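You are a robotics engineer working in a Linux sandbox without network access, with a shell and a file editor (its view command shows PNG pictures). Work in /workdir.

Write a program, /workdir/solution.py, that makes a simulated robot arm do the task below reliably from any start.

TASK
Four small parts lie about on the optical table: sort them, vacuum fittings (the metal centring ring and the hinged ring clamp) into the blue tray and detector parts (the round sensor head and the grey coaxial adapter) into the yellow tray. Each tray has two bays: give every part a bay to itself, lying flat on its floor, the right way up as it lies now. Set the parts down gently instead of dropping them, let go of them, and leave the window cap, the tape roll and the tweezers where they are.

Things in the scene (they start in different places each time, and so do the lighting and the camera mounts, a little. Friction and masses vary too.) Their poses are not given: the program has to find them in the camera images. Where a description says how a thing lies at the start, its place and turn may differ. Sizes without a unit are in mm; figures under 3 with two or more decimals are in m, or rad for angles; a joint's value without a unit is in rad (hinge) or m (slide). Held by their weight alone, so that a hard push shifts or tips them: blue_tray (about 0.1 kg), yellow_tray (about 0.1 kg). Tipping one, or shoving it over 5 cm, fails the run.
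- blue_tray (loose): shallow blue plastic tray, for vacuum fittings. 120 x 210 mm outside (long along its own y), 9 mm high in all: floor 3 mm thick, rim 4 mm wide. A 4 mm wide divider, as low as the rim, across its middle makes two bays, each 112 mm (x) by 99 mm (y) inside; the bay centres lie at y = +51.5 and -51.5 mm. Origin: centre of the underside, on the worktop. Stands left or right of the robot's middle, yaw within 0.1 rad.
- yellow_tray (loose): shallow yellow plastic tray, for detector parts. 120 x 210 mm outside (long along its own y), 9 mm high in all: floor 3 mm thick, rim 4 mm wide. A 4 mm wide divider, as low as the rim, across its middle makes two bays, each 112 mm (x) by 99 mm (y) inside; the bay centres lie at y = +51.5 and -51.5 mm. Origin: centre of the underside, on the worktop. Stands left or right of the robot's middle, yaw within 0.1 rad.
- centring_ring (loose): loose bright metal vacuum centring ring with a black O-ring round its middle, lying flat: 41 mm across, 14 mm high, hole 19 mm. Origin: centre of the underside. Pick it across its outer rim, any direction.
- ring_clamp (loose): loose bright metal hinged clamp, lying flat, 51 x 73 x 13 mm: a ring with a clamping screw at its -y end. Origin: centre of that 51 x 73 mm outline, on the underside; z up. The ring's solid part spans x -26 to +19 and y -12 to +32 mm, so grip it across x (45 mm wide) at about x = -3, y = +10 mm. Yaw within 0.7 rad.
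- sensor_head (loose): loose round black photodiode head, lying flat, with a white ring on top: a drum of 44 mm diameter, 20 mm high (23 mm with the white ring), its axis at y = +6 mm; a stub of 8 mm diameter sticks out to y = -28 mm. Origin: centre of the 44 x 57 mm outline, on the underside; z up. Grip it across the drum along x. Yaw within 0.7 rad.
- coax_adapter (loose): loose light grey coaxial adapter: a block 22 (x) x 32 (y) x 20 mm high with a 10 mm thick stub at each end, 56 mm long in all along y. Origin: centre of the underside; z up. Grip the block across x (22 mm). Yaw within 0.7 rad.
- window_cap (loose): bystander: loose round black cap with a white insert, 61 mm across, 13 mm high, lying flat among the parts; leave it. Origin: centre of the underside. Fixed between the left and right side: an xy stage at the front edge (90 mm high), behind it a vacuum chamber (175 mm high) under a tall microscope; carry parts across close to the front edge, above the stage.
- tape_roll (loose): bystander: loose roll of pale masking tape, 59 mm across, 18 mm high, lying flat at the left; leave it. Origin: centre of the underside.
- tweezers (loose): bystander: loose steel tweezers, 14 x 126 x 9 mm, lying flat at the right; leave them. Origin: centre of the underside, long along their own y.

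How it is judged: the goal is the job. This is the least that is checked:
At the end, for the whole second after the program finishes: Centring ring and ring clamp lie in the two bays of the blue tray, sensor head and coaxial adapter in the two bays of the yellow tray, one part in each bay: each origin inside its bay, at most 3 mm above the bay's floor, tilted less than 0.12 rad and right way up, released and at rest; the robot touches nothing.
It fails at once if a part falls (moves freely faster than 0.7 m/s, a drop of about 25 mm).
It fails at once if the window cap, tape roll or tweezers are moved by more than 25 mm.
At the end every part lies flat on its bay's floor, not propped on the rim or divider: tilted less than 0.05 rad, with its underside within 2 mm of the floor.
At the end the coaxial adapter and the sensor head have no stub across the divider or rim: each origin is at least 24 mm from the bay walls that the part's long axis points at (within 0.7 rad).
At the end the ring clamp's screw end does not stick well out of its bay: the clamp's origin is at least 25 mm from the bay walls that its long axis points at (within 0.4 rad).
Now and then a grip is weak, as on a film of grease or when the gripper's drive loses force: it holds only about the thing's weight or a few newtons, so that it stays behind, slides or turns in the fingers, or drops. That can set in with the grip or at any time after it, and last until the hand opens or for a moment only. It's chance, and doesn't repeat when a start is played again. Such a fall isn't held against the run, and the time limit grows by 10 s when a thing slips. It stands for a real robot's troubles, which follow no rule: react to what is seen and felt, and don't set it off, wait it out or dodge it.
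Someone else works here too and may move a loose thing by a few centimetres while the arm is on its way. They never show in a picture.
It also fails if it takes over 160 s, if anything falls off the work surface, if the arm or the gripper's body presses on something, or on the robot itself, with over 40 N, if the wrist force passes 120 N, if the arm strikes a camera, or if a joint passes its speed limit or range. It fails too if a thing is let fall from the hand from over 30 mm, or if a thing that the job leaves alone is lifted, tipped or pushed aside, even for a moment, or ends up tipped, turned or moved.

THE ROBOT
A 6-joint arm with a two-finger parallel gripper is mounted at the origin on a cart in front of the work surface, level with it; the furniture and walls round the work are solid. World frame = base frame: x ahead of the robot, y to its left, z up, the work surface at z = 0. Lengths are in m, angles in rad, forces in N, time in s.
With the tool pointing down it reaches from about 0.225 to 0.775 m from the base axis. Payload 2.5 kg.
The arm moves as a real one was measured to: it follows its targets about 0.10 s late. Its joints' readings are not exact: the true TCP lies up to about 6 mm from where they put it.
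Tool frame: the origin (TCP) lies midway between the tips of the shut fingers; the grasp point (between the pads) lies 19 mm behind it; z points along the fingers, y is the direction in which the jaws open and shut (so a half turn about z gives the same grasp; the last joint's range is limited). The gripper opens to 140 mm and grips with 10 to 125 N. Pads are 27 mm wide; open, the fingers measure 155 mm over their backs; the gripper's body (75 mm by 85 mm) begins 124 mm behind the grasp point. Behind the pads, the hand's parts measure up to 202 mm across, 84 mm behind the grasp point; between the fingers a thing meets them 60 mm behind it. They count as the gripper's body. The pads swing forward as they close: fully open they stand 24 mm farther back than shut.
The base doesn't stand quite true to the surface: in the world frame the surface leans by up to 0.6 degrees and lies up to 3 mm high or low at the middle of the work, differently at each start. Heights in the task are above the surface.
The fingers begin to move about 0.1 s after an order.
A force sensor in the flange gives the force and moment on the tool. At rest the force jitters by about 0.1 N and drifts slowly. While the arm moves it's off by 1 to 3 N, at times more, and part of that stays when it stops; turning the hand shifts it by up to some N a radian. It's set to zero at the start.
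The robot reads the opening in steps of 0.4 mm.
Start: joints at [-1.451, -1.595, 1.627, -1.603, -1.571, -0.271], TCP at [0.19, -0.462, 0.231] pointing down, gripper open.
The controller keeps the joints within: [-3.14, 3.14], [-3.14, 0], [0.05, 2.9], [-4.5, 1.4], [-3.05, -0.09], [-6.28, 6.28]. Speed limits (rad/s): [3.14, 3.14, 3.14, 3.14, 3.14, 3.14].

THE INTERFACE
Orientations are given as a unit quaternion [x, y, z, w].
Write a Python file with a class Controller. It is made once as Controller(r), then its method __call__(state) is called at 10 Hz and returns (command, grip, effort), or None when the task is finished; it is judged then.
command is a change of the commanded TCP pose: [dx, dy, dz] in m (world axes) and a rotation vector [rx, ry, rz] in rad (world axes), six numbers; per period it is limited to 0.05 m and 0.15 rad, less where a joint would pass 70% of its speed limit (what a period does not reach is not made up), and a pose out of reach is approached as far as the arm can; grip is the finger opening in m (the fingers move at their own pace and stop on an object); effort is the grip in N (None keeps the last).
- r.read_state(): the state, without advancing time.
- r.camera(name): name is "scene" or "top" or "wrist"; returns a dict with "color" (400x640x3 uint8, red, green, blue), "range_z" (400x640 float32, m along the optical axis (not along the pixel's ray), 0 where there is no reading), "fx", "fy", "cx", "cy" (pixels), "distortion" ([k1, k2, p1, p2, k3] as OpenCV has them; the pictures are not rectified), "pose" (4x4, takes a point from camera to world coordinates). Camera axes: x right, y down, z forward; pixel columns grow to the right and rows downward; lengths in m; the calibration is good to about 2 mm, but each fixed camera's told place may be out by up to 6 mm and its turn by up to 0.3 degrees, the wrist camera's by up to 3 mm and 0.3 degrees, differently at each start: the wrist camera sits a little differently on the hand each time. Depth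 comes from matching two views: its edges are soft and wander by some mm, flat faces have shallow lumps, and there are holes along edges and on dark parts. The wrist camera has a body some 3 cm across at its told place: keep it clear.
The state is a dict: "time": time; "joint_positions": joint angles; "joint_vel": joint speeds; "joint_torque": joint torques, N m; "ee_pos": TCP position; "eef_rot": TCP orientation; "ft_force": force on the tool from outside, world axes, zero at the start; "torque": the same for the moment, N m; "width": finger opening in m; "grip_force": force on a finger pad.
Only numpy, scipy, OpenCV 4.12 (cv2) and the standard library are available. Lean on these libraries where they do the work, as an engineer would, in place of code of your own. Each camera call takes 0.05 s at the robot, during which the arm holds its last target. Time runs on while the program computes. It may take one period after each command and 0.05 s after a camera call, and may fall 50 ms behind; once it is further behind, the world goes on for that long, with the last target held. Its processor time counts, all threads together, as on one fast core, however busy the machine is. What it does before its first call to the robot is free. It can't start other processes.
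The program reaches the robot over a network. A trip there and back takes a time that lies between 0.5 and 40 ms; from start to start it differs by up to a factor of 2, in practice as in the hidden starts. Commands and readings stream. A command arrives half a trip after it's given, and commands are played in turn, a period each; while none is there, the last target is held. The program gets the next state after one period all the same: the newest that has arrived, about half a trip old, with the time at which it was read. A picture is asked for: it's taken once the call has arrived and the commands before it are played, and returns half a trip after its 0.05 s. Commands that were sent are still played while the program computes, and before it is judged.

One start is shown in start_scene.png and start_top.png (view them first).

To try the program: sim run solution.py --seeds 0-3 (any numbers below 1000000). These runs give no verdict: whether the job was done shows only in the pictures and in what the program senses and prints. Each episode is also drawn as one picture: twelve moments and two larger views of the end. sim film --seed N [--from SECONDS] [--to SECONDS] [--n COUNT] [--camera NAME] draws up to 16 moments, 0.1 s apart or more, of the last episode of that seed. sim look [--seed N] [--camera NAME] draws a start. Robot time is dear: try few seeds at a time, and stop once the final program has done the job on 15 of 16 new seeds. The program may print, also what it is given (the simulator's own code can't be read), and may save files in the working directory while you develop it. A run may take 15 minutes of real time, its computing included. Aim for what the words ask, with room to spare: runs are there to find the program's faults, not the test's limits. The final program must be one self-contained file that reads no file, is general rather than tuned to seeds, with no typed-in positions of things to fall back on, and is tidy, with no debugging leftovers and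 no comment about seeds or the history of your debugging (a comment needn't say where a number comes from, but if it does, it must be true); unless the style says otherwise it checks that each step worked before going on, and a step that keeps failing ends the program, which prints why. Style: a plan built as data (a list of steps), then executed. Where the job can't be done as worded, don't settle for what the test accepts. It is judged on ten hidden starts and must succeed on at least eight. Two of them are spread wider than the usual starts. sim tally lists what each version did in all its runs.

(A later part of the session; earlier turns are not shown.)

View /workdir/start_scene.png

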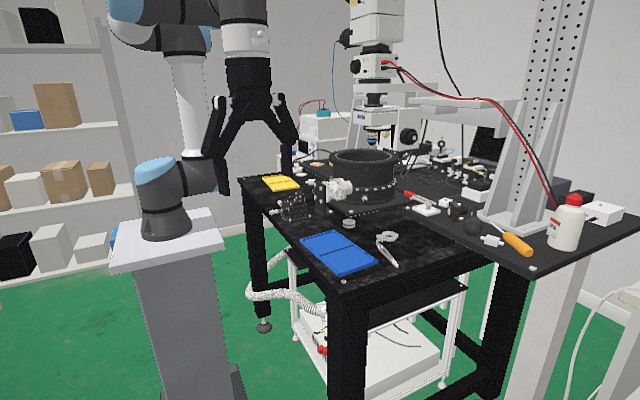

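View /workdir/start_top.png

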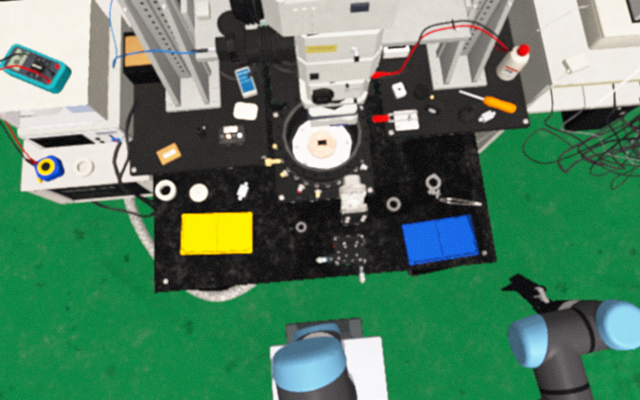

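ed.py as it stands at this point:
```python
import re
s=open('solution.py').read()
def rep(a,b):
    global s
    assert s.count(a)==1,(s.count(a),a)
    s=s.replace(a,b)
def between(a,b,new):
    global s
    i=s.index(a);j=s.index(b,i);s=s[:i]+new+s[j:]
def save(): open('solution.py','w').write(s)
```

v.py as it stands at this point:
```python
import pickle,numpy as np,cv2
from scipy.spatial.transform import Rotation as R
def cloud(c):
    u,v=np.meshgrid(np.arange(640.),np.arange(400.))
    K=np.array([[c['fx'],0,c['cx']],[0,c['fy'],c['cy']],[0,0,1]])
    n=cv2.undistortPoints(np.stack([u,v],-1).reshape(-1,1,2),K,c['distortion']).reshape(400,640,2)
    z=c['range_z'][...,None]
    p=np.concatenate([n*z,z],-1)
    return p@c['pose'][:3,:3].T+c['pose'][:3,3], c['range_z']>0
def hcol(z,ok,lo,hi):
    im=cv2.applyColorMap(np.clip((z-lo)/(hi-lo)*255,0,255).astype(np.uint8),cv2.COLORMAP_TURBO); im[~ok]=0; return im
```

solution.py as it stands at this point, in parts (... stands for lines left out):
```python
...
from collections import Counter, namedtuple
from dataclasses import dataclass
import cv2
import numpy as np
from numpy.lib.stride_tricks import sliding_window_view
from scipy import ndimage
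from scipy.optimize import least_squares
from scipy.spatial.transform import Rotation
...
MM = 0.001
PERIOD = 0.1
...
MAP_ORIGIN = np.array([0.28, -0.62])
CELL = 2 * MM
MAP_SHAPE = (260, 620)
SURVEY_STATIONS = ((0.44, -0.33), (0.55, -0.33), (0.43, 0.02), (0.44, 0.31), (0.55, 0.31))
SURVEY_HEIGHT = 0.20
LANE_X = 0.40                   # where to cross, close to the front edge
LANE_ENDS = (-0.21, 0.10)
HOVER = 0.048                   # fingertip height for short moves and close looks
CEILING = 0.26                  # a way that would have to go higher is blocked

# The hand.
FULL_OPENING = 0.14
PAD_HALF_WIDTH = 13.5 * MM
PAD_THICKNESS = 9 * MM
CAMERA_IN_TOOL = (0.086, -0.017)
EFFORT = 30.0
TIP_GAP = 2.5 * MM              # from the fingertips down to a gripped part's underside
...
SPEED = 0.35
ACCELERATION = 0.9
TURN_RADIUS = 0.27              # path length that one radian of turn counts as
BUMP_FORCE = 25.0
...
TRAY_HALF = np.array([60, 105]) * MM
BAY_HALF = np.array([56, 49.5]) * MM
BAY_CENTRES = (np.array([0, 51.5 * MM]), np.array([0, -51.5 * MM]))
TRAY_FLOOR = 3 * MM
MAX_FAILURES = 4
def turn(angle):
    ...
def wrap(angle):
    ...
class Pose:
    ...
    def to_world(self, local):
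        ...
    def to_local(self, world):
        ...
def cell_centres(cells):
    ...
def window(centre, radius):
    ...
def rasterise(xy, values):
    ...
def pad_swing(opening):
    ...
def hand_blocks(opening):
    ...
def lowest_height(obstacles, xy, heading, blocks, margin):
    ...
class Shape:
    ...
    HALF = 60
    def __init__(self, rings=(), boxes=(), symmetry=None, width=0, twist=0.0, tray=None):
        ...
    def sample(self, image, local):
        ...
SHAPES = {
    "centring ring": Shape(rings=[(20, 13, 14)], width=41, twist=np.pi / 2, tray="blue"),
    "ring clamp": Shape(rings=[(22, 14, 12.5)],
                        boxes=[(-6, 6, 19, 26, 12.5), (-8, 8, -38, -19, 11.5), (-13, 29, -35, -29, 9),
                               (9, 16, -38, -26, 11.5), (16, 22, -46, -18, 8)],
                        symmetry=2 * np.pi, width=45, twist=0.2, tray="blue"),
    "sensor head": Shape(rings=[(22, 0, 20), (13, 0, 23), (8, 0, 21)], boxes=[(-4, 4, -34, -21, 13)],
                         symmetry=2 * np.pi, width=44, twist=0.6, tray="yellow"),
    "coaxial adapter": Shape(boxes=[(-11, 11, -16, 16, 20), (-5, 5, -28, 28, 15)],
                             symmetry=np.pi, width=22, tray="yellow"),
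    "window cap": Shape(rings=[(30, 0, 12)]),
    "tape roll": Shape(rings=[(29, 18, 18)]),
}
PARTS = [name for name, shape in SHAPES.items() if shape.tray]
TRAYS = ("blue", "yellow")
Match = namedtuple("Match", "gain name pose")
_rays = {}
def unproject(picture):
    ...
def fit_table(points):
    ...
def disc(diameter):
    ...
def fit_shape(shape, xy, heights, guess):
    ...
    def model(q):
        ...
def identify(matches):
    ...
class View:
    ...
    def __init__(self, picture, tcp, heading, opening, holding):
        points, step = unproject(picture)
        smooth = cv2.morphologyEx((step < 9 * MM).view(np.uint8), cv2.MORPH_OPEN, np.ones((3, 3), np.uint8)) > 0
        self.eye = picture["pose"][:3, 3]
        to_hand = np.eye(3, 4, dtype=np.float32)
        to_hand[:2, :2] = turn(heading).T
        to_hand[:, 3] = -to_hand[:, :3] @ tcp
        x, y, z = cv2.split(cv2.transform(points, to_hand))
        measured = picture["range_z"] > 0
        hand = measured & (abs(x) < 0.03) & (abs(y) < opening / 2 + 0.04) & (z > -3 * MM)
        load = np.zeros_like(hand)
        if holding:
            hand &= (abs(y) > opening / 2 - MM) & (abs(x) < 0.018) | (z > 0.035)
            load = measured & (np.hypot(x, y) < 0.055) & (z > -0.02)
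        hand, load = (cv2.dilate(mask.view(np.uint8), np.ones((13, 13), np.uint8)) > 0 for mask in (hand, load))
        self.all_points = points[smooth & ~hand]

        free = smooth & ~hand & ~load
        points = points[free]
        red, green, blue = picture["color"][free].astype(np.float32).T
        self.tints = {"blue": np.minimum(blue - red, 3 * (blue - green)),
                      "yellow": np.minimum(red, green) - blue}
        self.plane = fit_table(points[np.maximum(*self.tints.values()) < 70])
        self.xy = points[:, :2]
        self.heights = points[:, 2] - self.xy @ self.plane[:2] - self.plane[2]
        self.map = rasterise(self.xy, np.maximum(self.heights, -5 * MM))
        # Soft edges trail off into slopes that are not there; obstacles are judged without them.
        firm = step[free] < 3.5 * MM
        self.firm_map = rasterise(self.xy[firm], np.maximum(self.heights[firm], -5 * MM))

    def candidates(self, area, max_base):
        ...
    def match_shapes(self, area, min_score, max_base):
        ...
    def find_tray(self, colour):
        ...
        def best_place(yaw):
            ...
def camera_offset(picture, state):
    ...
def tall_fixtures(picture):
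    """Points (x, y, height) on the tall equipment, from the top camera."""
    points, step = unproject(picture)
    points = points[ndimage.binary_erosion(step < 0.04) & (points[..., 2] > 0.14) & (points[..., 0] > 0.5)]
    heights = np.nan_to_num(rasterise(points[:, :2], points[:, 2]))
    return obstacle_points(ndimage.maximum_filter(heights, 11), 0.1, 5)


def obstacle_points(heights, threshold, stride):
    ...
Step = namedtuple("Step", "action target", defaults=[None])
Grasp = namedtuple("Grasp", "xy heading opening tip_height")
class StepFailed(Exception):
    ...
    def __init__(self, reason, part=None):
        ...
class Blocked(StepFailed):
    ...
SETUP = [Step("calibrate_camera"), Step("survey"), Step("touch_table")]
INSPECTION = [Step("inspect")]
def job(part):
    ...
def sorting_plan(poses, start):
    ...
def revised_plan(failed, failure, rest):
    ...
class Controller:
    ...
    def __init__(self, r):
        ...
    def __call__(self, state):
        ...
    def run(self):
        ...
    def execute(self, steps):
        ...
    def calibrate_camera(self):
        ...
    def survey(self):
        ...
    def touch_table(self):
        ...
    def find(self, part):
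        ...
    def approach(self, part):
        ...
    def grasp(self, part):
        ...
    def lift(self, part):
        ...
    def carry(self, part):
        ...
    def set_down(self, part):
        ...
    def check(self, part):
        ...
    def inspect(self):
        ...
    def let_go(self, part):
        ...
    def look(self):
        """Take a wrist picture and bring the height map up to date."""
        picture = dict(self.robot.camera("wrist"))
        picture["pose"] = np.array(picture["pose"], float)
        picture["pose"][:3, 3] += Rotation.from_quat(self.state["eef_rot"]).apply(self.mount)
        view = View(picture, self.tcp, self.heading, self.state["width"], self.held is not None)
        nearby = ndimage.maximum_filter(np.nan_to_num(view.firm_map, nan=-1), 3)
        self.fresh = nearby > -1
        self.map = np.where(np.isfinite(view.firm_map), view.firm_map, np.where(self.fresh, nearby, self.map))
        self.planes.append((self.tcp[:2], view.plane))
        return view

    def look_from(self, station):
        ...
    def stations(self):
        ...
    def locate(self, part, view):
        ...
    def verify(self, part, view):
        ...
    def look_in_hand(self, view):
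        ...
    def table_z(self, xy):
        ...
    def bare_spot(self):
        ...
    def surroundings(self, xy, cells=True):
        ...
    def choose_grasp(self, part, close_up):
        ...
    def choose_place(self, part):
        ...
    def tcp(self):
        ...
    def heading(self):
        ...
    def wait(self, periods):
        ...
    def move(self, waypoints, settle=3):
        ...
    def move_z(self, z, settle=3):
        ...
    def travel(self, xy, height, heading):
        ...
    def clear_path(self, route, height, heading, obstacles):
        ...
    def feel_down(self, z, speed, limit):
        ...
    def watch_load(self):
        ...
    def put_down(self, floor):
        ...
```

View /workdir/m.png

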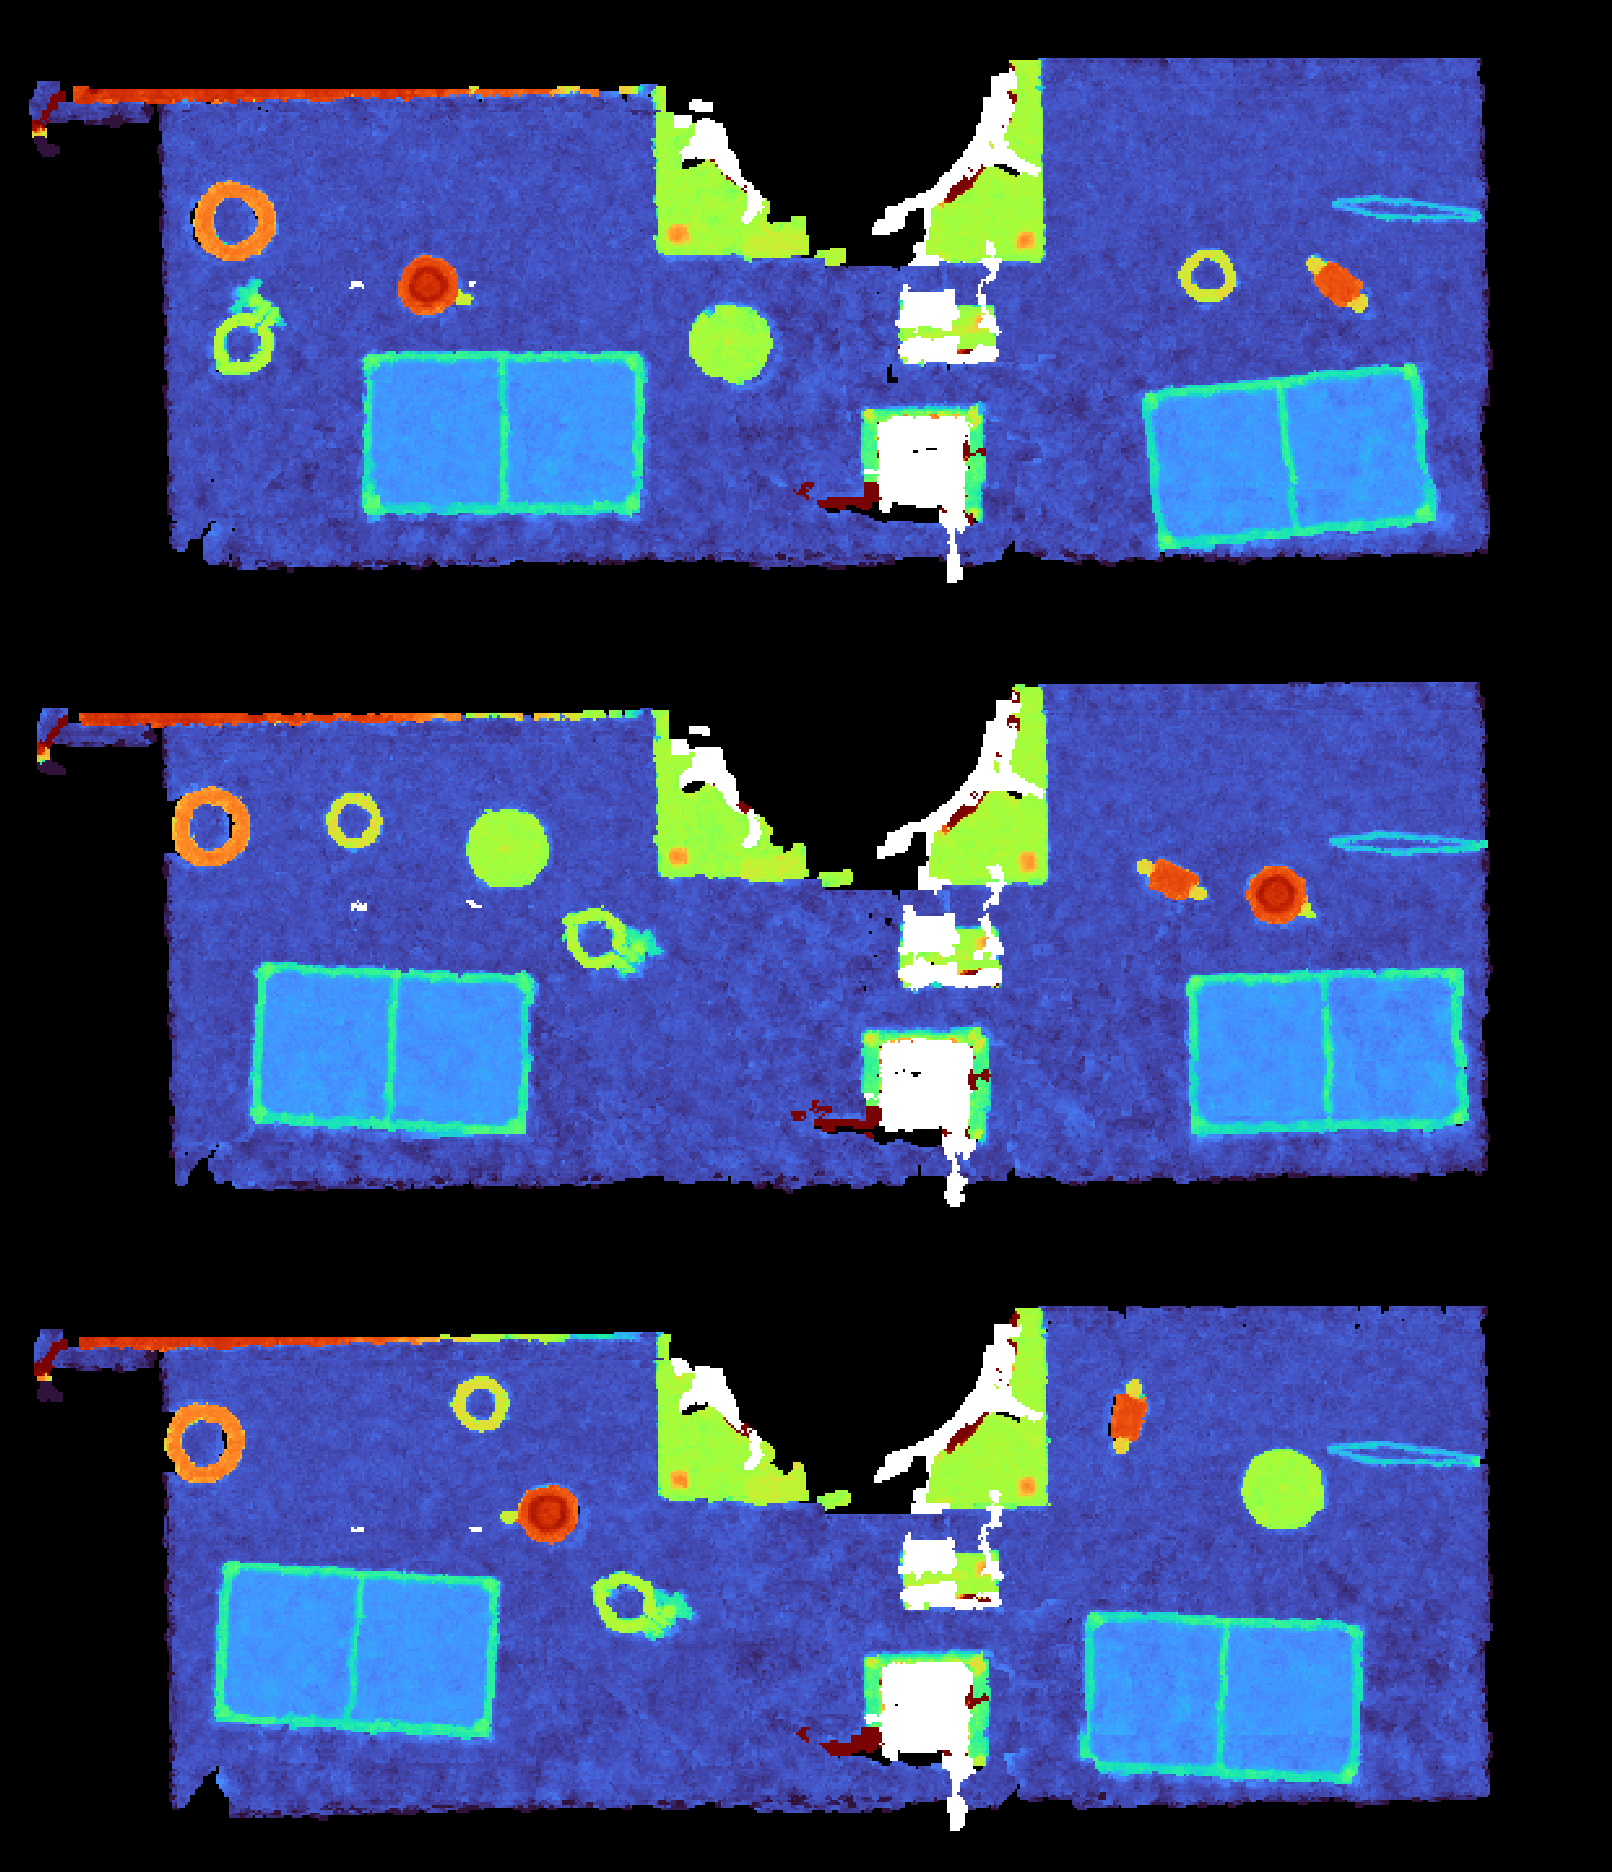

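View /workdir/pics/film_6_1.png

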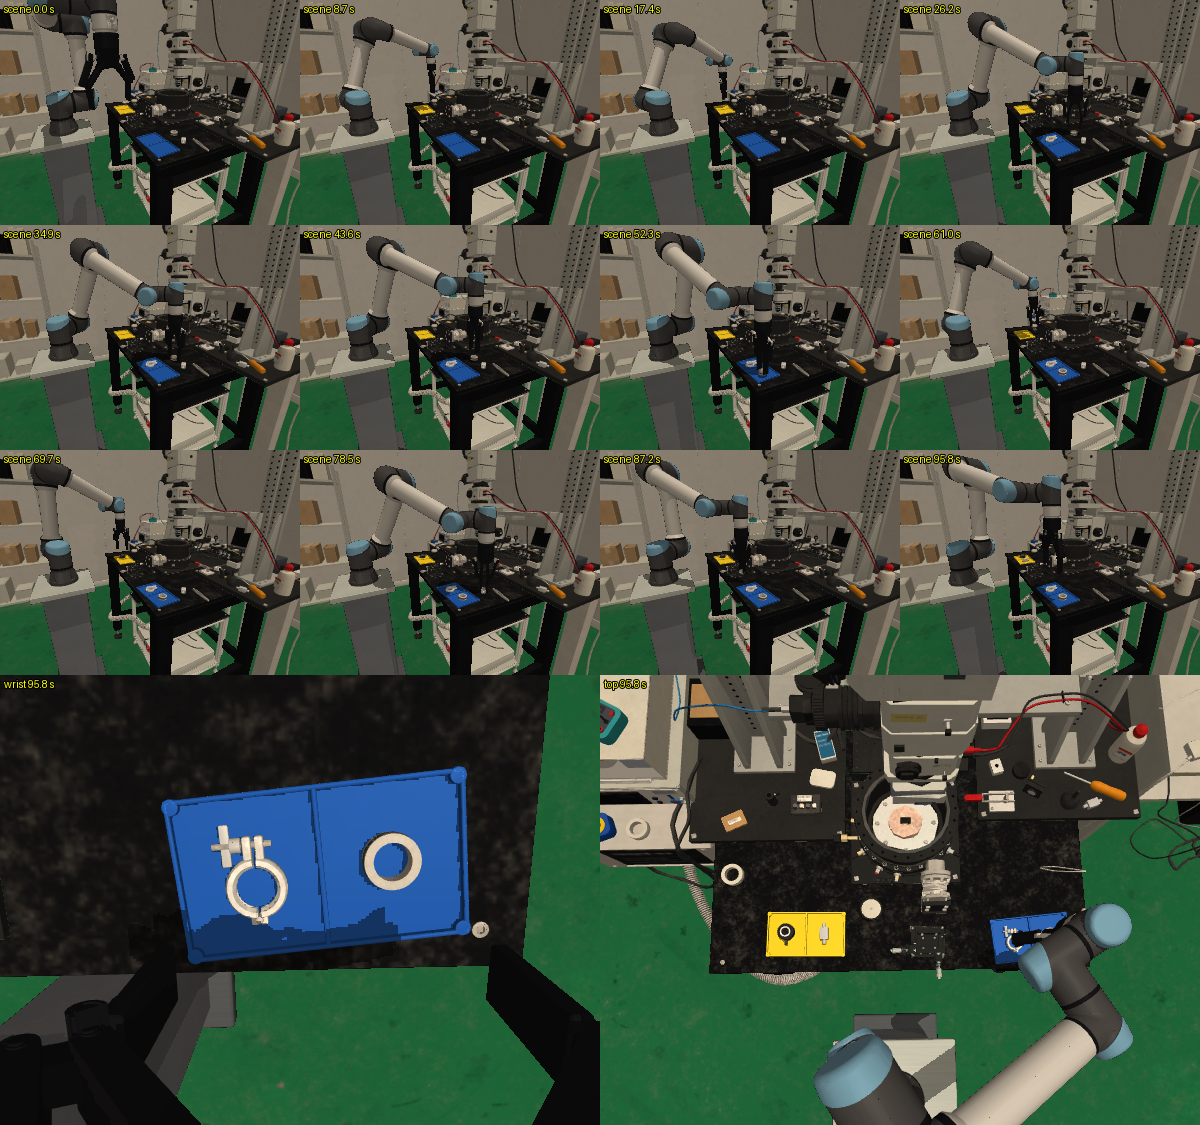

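```bash
cd /workdir; cat > e4.py <<'E'
from ed import *
rep('''        hand = measured & (abs(x) < 0.03) & (abs(y) < opening / 2 + 0.04) & (z > -3 * MM)
''','''        hand = measured & (abs(x) < 0.035) & (abs(y) < opening / 2 + np.where(z > 0.04, 0.08, 0.03)) & (z > -5 * MM)
''')
rep("(z > -0.02)","(z > -min(0.06, tcp[2] / 2))")
rep('''        self.map = np.where(np.isfinite(view.firm_map), view.firm_map, np.where(self.fresh, nearby, self.map))
''','''        update = np.where(np.isfinite(view.firm_map), view.firm_map, np.where(self.fresh, nearby, self.map))
        # Fixed equipment stays in the map, also where a later picture looks in under it.
        self.map = np.where(self.map > FIXED_ABOVE, np.maximum(self.map, update), update)
''')
rep("CEILING = 0.26 ","FIXED_ABOVE = 0.04              # nothing loose is this high\nCEILING = 0.26 ")
rep("(points[..., 2] > 0.14) & (points[..., 0] > 0.5)","(points[..., 2] > 0.1) & (points[..., 0] > 0.47)")
save()
E
python3 e4.py
python3 -c "
from v import *
import glob,solution as S
rows=[]
for f in sorted(glob.glob('d/s_*'))[:2]:
  d,log=pickle.load(open(f,'rb'))
  C=S.Controller.__new__(S.Controller);C.mount=np.zeros(3);C.held=None;C.map=np.zeros(S.MAP_SHAPE,np.float32);C.planes=[]
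  for t,c,s in d:
    if t[0] not in 'RML':continue
    class Rb:
      def camera(s_,n):return c
    C.robot=Rb();C.state=s;v=C.look()
  m=C.map.copy();im=hcol(m,m!=0,-.002,.13)
  for p in S.tall_fixtures(d[0][1]):
    i,j=((p[:2]-S.MAP_ORIGIN)/S.CELL).astype(int);im[i,j]=255 if p[2]<.2 else (255,0,255)
  rows.append(cv2.resize(im[::-1,::-1],None,fx=2.6,fy=2.6,interpolation=0))
cv2.imwrite('m.png',np.vstack(rows))"
cat solution.py devtail.py > dev.py; time sim run dev.py --seeds 2-5
```

View /workdir/m.png

```text
seed 2: ran (61.36 s, 0.68 s of it while the program computed)
  peaks (forces smoothed over 0.04 s; joint_speed as a share of its limit): {'wrist_N': 12.89, 'joint_speed': 0.35}; upsets: ['centring_ring was moved 19 mm at 19.2 s']
  printed:
    0.1 calibrate_camera 
    7.8 survey 
       sensor head(0.5890 0.3070) y2.88 b1.1 t0.000 s0.93
       tape roll(0.6410 0.4410) y0.00 b1.5 t0.000 s0.79
       coaxial adapter(0.4750 0.1850) y1.31 b0.7 t0.000 s0.86
       ring clamp(0.6010 -0.3450) y1.05 b0.2 t0.000 s0.81
       window cap(0.4570 0.0830) y0.00 b0.3 t0.000 s0.81
       centring ring(0.5950 -0.2590) y0.00 b1.4 t0.000 s0.85
       yellow(0.4330 -0.2770) y-0.06 b0.0 t0.000 s1.00
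       blue(0.4690 0.3670) y-0.06 b0.0 t0.000 s1.00
    11.7 touch_table [ 0.6 -0.  -0.1]
    13.4 approach sensor head (0.5903 0.3071) y2.84 b0.0 t0.010 s1.00 h1.27 o62 tip2.5
    16.0 grasp sensor head w42.0 f29.9
    16.6 lift sensor head (0.0003 -0.0001) y1.60 b-4.0 t0.000 s1.00 askew False fit b-0.2 t0.016 s1.00
    19.6 carry sensor head (0.0005 -0.0001) y1.60 b-4.0 t0.000 s1.00 askew False fit b-0.1 t0.011 s1.00
    22.0 set_down sensor head 
    22.8 check sensor head (0.4329 -0.2269) y1.46 b3.0 t0.011 s1.00 in tray [-6.2 51.7]
    24.9 approach centring ring (0.6130 -0.2695) y-0.02 b0.1 t0.011 s0.99 h0.05 o59 tip2.6
    27.7 grasp centring ring w37.8 f29.3
    28.3 lift centring ring (0.0005 -0.0002) y-0.07 b-3.7 t0.000 s1.00 askew False fit b-0.1 t0.018 s1.00
    31.4 carry centring ring (0.0007 -0.0004) y-0.07 b-3.7 t0.000 s1.00 askew False fit b-0.0 t0.004 s1.00
    33.8 set_down centring ring 
    34.5 check centring ring (0.4673 0.3182) y0.58 b2.9 t0.010 s1.00 in tray [  2.4 -50.7]
    35.8 approach coaxial adapter (0.4724 0.1869) y1.29 b-0.1 t0.036 s1.00 h-0.28 o40 tip3.6
    38.5 grasp coaxial adapter w20.4 f30.0
    39.1 lift coaxial adapter (0.0003 -0.0003) y1.56 b-3.8 t0.000 s1.00 askew False fit b-0.1 t0.018 s1.00
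    41.5 carry coaxial adapter (0.0003 -0.0003) y1.57 b-3.8 t0.000 s1.00 askew False fit b-0.0 t0.020 s1.00
    43.9 set_down coaxial adapter 
    44.7 check coaxial adapter (0.4321 -0.3281) y1.47 b2.9 t0.016 s1.00 in tray [  1.2 -51.2]
    46.1 approach ring clamp (0.6006 -0.3463) y1.04 b-0.8 t0.017 s0.97 h-0.53 o63 tip2.5
    48.8 grasp ring clamp w41.6 f29.9
    49.4 lift ring clamp (0.0002 -0.0003) y1.59 b-4.8 t0.000 s1.00 askew False fit b-0.2 t0.031 s0.98
    53.0 carry ring clamp (0.0004 -0.0005) y1.59 b-4.8 t0.000 s1.00 askew False fit b-0.1 t0.028 s0.99
    55.5 set_down ring clamp 
    56.3 check ring clamp (0.4646 0.4143) y1.47 b2.0 t0.010 s0.97 in tray [-9.3 48.9]
    59.9 inspect 
    All four parts lie in their bays.
    saved 16762_1386
seed 3: ran (62.63 s, 0.77 s of it while the program computed)
  peaks (forces smoothed over 0.04 s; joint_speed as a share of its limit): {'wrist_N': 18.89, 'joint_speed': 0.43}; upsets: ['centring_ring was moved 25 mm at 6.2 s']
  printed:
    0.1 calibrate_camera 
    8.0 survey 
       sensor head(0.5510 -0.3590) y5.76 b1.2 t0.000 s0.93
       tape roll(0.6030 0.4570) y0.00 b1.4 t0.000 s0.80
       coaxial adapter(0.5630 -0.2790) y2.62 b-0.0 t0.000 s0.88
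       ring clamp(0.5170 0.1630) y5.76 b-0.2 t0.000 s0.78
       window cap(0.5850 0.2310) y0.00 b0.6 t0.000 s0.79
       centring ring(0.6070 0.3470) y0.00 b1.5 t0.000 s0.83
       blue(0.4310 -0.3990) y0.04 b0.0 t0.000 s0.99
       yellow(0.4310 0.3210) y-0.04 b0.0 t0.000 s1.00
    12.6 touch_table [-1.9  0.5  3.6]
    13.4 approach centring ring (0.6087 0.3456) y-0.02 b0.0 t0.011 s1.00 h0.00 o59 tip2.5
    16.2 grasp centring ring w37.8 f29.4
    16.8 lift centring ring (0.0008 0.0002) y-0.02 b-3.7 t0.000 s1.00 askew False fit b-0.5 t0.008 s1.00
    20.0 carry centring ring (0.0009 0.0000) y-0.02 b-3.7 t0.000 s1.00 askew False fit b-0.4 t0.017 s1.00
    22.4 set_down centring ring 
    23.2 check centring ring (0.4284 -0.3491) y-0.10 b2.9 t0.007 s1.00 in tray [-0.5 51.9]
    24.8 approach sensor head (0.5500 -0.3627) y-0.49 b-0.1 t0.002 s1.00 h1.08 o62 tip2.5
    27.5 grasp sensor head w42.0 f29.8
    28.1 lift sensor head (0.0002 0.0006) y-1.53 b-4.1 t0.000 s1.00 askew False fit b-0.5 t0.010 s1.00
    31.2 carry sensor head (0.0001 0.0002) y-1.55 b-4.1 t0.000 s1.00 askew False fit b-0.4 t0.012 s1.00
    33.7 set_down sensor head 
    34.5 check sensor head (0.4343 0.2699) y-1.62 b2.8 t0.005 s1.00 in tray [  5.3 -50.9]
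    36.2 approach ring clamp (0.5139 0.1623) y-0.59 b-0.8 t0.023 s0.97 h0.98 o63 tip2.5
    38.9 grasp ring clamp w41.6 f29.6
    39.5 lift ring clamp (0.0002 0.0002) y-1.58 b-4.8 t0.000 s1.00 askew False fit b-0.5 t0.021 s0.98
    42.4 carry ring clamp (-0.0001 0.0004) y-1.57 b-4.8 t0.000 s1.00 askew False fit b-0.4 t0.020 s0.99
    44.9 set_down ring clamp 
    45.7 check ring clamp (0.4410 -0.4465) y-1.54 b2.3 t0.022 s0.98 in tray [ 10.1 -47.9]
    47.4 approach coaxial adapter (0.5624 -0.2829) y2.68 b-0.3 t0.007 s1.00 h1.11 o40 tip2.5
    50.1 grasp coaxial adapter w20.4 f30.7
    50.7 lift coaxial adapter (-0.0006 0.0000) y1.56 b-3.0 t0.000 s1.00 askew False fit b-0.2 t0.021 s1.00
    54.0 carry coaxial adapter (-0.0003 0.0007) y1.53 b-3.0 t0.000 s1.00 askew False fit b-0.1 t0.027 s1.00
    56.5 set_down coaxial adapter 
    57.3 check coaxial adapter (0.4362 0.3699) y1.57 b2.7 t0.004 s1.00 in tray [ 1.1 51. ]
    61.1 inspect 
    All four parts lie in their bays.
    saved 16762_1383
seed 4: ran (58.13 s, 0.65 s of it while the program computed)
  peaks (forces smoothed over 0.04 s; joint_speed as a share of its limit): {'wrist_N': 14.37, 'joint_speed': 0.46}
  printed:
    0.1 calibrate_camera 
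    7.8 survey 
       sensor head(0.5490 0.2030) y3.14 b1.0 t0.000 s0.85
       tape roll(0.6070 0.4630) y0.00 b2.0 t0.000 s0.76
       coaxial adapter(0.6290 -0.2470) y1.31 b-0.0 t0.000 s0.90
       ring clamp(0.4850 0.1410) y5.76 b0.3 t0.000 s0.82
       window cap(0.5730 -0.3650) y0.00 b0.5 t0.000 s0.83
       centring ring(0.6370 0.2510) y0.00 b2.2 t0.000 s0.71
       yellow(0.4130 -0.3170) y-0.04 b0.0 t0.000 s1.00
       blue(0.4490 0.3470) y-0.06 b0.0 t0.000 s1.00
    11.5 touch_table [-2.2  0.2 -1.4]
    12.5 approach centring ring (0.6373 0.2501) y-0.14 b0.0 t0.002 s0.99 h0.00 o59 tip2.5
    15.1 grasp centring ring w37.8 f29.4
    15.7 lift centring ring (0.0006 0.0007) y-0.14 b-3.7 t0.000 s1.00 askew False fit b-0.2 t0.019 s1.00
    17.1 carry centring ring (0.0009 0.0008) y-0.14 b-3.7 t0.000 s1.00 askew False fit b-0.1 t0.020 s1.00
    19.6 set_down centring ring 
    20.4 check centring ring (0.4469 0.2979) y-0.35 b3.0 t0.018 s1.00 in tray [ -1.1 -51.2]
    22.4 approach sensor head (0.5531 0.1990) y-3.04 b0.0 t0.005 s1.00 h-1.47 o62 tip2.5
    25.1 grasp sensor head w42.0 f29.6
    25.7 lift sensor head (0.0011 0.0005) y-1.57 b-4.0 t0.000 s1.00 askew False fit b-0.2 t0.005 s1.00
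    28.5 carry sensor head (0.0010 0.0003) y-1.59 b-4.0 t0.000 s1.00 askew False fit b-0.1 t0.003 s1.00
    30.9 set_down sensor head 
    31.7 check sensor head (0.4228 -0.2679) y-1.60 b3.0 t0.002 s1.00 in tray [ 5.7 51.4]
    33.1 approach coaxial adapter (0.6290 -0.2497) y1.32 b-0.1 t0.021 s1.00 h-0.26 o40 tip2.5
    35.8 grasp coaxial adapter w20.4 f30.6
    36.4 lift coaxial adapter (-0.0001 0.0001) y1.57 b-2.8 t0.000 s1.00 askew False fit b-0.1 t0.044 s1.00
    37.9 carry coaxial adapter (-0.0002 0.0008) y1.52 b-2.8 t0.000 s1.00 askew False fit b-0.0 t0.024 s1.00
    40.5 set_down coaxial adapter 
    41.3 check coaxial adapter (0.4114 -0.3671) y1.56 b2.9 t0.017 s1.00 in tray [  0.4 -50.1]
    44.0 approach ring clamp (0.4820 0.1401) y-0.57 b-0.8 t0.019 s0.97 h1.00 o63 tip2.5
    46.6 grasp ring clamp w41.6 f29.5
    47.2 lift ring clamp (-0.0003 0.0006) y-1.56 b-4.8 t0.000 s1.00 askew False fit b-0.1 t0.026 s0.99
    49.6 carry ring clamp (0.0001 0.0006) y-1.57 b-4.8 t0.000 s1.00 askew False fit b-0.1 t0.024 s0.99
    52.1 set_down ring clamp 
    52.9 check ring clamp (0.4660 0.3973) y-1.63 b2.2 t0.020 s0.97 in tray [ 9.7 55. ]
    56.7 inspect 
    All four parts lie in their bays.
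    saved 16762_1385
seed 5: ran (67.66 s, 0.68 s of it while the program computed)
  peaks (forces smoothed over 0.04 s; joint_speed as a share of its limit): {'wrist_N': 14.58, 'joint_speed': 0.43}
  printed:
    0.1 calibrate_camera 
    8.0 survey 
       sensor head(0.6490 -0.2710) y3.40 b1.1 t0.000 s0.93
       tape roll(0.6210 0.4590) y0.00 b1.4 t0.000 s0.79
       coaxial adapter(0.5630 0.3430) y2.88 b0.9 t0.000 s0.83
       ring clamp(0.5470 0.2350) y3.40 b-0.0 t0.000 s0.80
       window cap(0.4330 0.0970) y0.00 b0.4 t0.000 s0.82
       centring ring(0.5250 -0.4450) y0.00 b2.1 t0.000 s0.77
       blue(0.4090 -0.3270) y-0.02 b0.0 t0.000 s1.00
       yellow(0.4190 0.2870) y-0.08 b0.0 t0.000 s1.00
    11.9 touch_table [-3.9 -0.3 -1. ]
    13.6 approach coaxial adapter (0.5643 0.3391) y2.81 b-0.1 t0.013 s1.00 h1.24 o40 tip2.5
    16.2 s: grasp coaxial adapter: the grip is weak
    17.1 let_go coaxial adapter 
    18.8 find coaxial adapter (0.5630 0.3410) y2.88 b-0.1 t0.000 s0.92 in tray [139.2  65.3]
    20.7 approach coaxial adapter (0.5647 0.3394) y2.82 b-0.2 t0.011 s1.00 h1.25 o40 tip4.0
    23.4 grasp coaxial adapter w20.4 f30.4
    24.0 lift coaxial adapter (-0.0007 -0.0001) y1.57 b-4.3 t0.000 s1.00 askew False fit b0.0 t0.025 s1.00
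    25.9 carry coaxial adapter (-0.0006 0.0004) y1.53 b-4.3 t0.000 s1.00 askew False fit b0.1 t0.024 s1.00
    28.5 set_down coaxial adapter 
    29.3 check coaxial adapter (0.4247 0.3360) y1.53 b3.0 t0.035 s1.00 in tray [-0.4 51.1]
    31.1 approach ring clamp (0.5470 0.2357) y-2.96 b-0.7 t0.023 s0.97 h-1.39 o63 tip2.5
    33.8 grasp ring clamp w41.6 f30.0
    34.4 lift ring clamp (-0.0000 -0.0001) y-1.55 b-4.7 t0.000 s1.00 askew False fit b-0.1 t0.009 s0.99
    37.2 carry ring clamp (-0.0001 -0.0001) y-1.56 b-4.7 t0.000 s1.00 askew False fit b-0.0 t0.008 s0.99
    39.7 set_down ring clamp 
    40.5 check ring clamp (0.4224 -0.2722) y-1.60 b2.2 t0.022 s0.98 in tray [10.3 55. ]
    42.0 approach centring ring (0.5232 -0.4453) y0.02 b-0.0 t0.015 s1.00 h0.59 o59 tip2.5
    44.9 grasp centring ring w37.8 f29.5
    45.5 lift centring ring (-0.0001 -0.0000) y-0.57 b-3.7 t0.000 s1.00 askew False fit b0.0 t0.020 s1.00
    47.3 carry centring ring (0.0003 -0.0001) y-0.57 b-3.7 t0.000 s1.00 askew False fit b0.1 t0.015 s1.00
    49.7 set_down centring ring 
    50.5 check centring ring (0.4098 -0.3742) y0.41 b3.0 t0.007 s1.00 in tray [  1.9 -53.2]
    52.6 approach sensor head (0.6489 -0.2731) y-2.87 b0.1 t0.007 s1.00 h-1.30 o62 tip2.6
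    55.3 grasp sensor head w42.0 f29.9
    55.9 lift sensor head (0.0004 0.0003) y-1.56 b-4.0 t0.000 s1.00 askew False fit b-0.1 t0.013 s1.00
    59.5 carry sensor head (0.0002 -0.0000) y-1.57 b-4.0 t0.000 s1.00 askew False fit b-0.0 t0.017 s1.00
    61.9 set_down sensor head 
    62.7 check sensor head (0.4226 0.2392) y-1.65 b3.0 t0.013 s1.00 in tray [  7.7 -51.4]
    66.1 inspect 
    All four parts lie in their bays.
    saved 16762_1384
seed 2 drawn, picture: /workdir/pics/film_10_2.png
seed 3 drawn, picture: /workdir/pics/film_10_3.png
seed 4 drawn, picture: /workdir/pics/film_10_4.png
seed 5 drawn, picture: /workdir/pics/film_10_5.png
4 run

real	3m55.772s
user	0m0.064s
sys	0m0.016s
```

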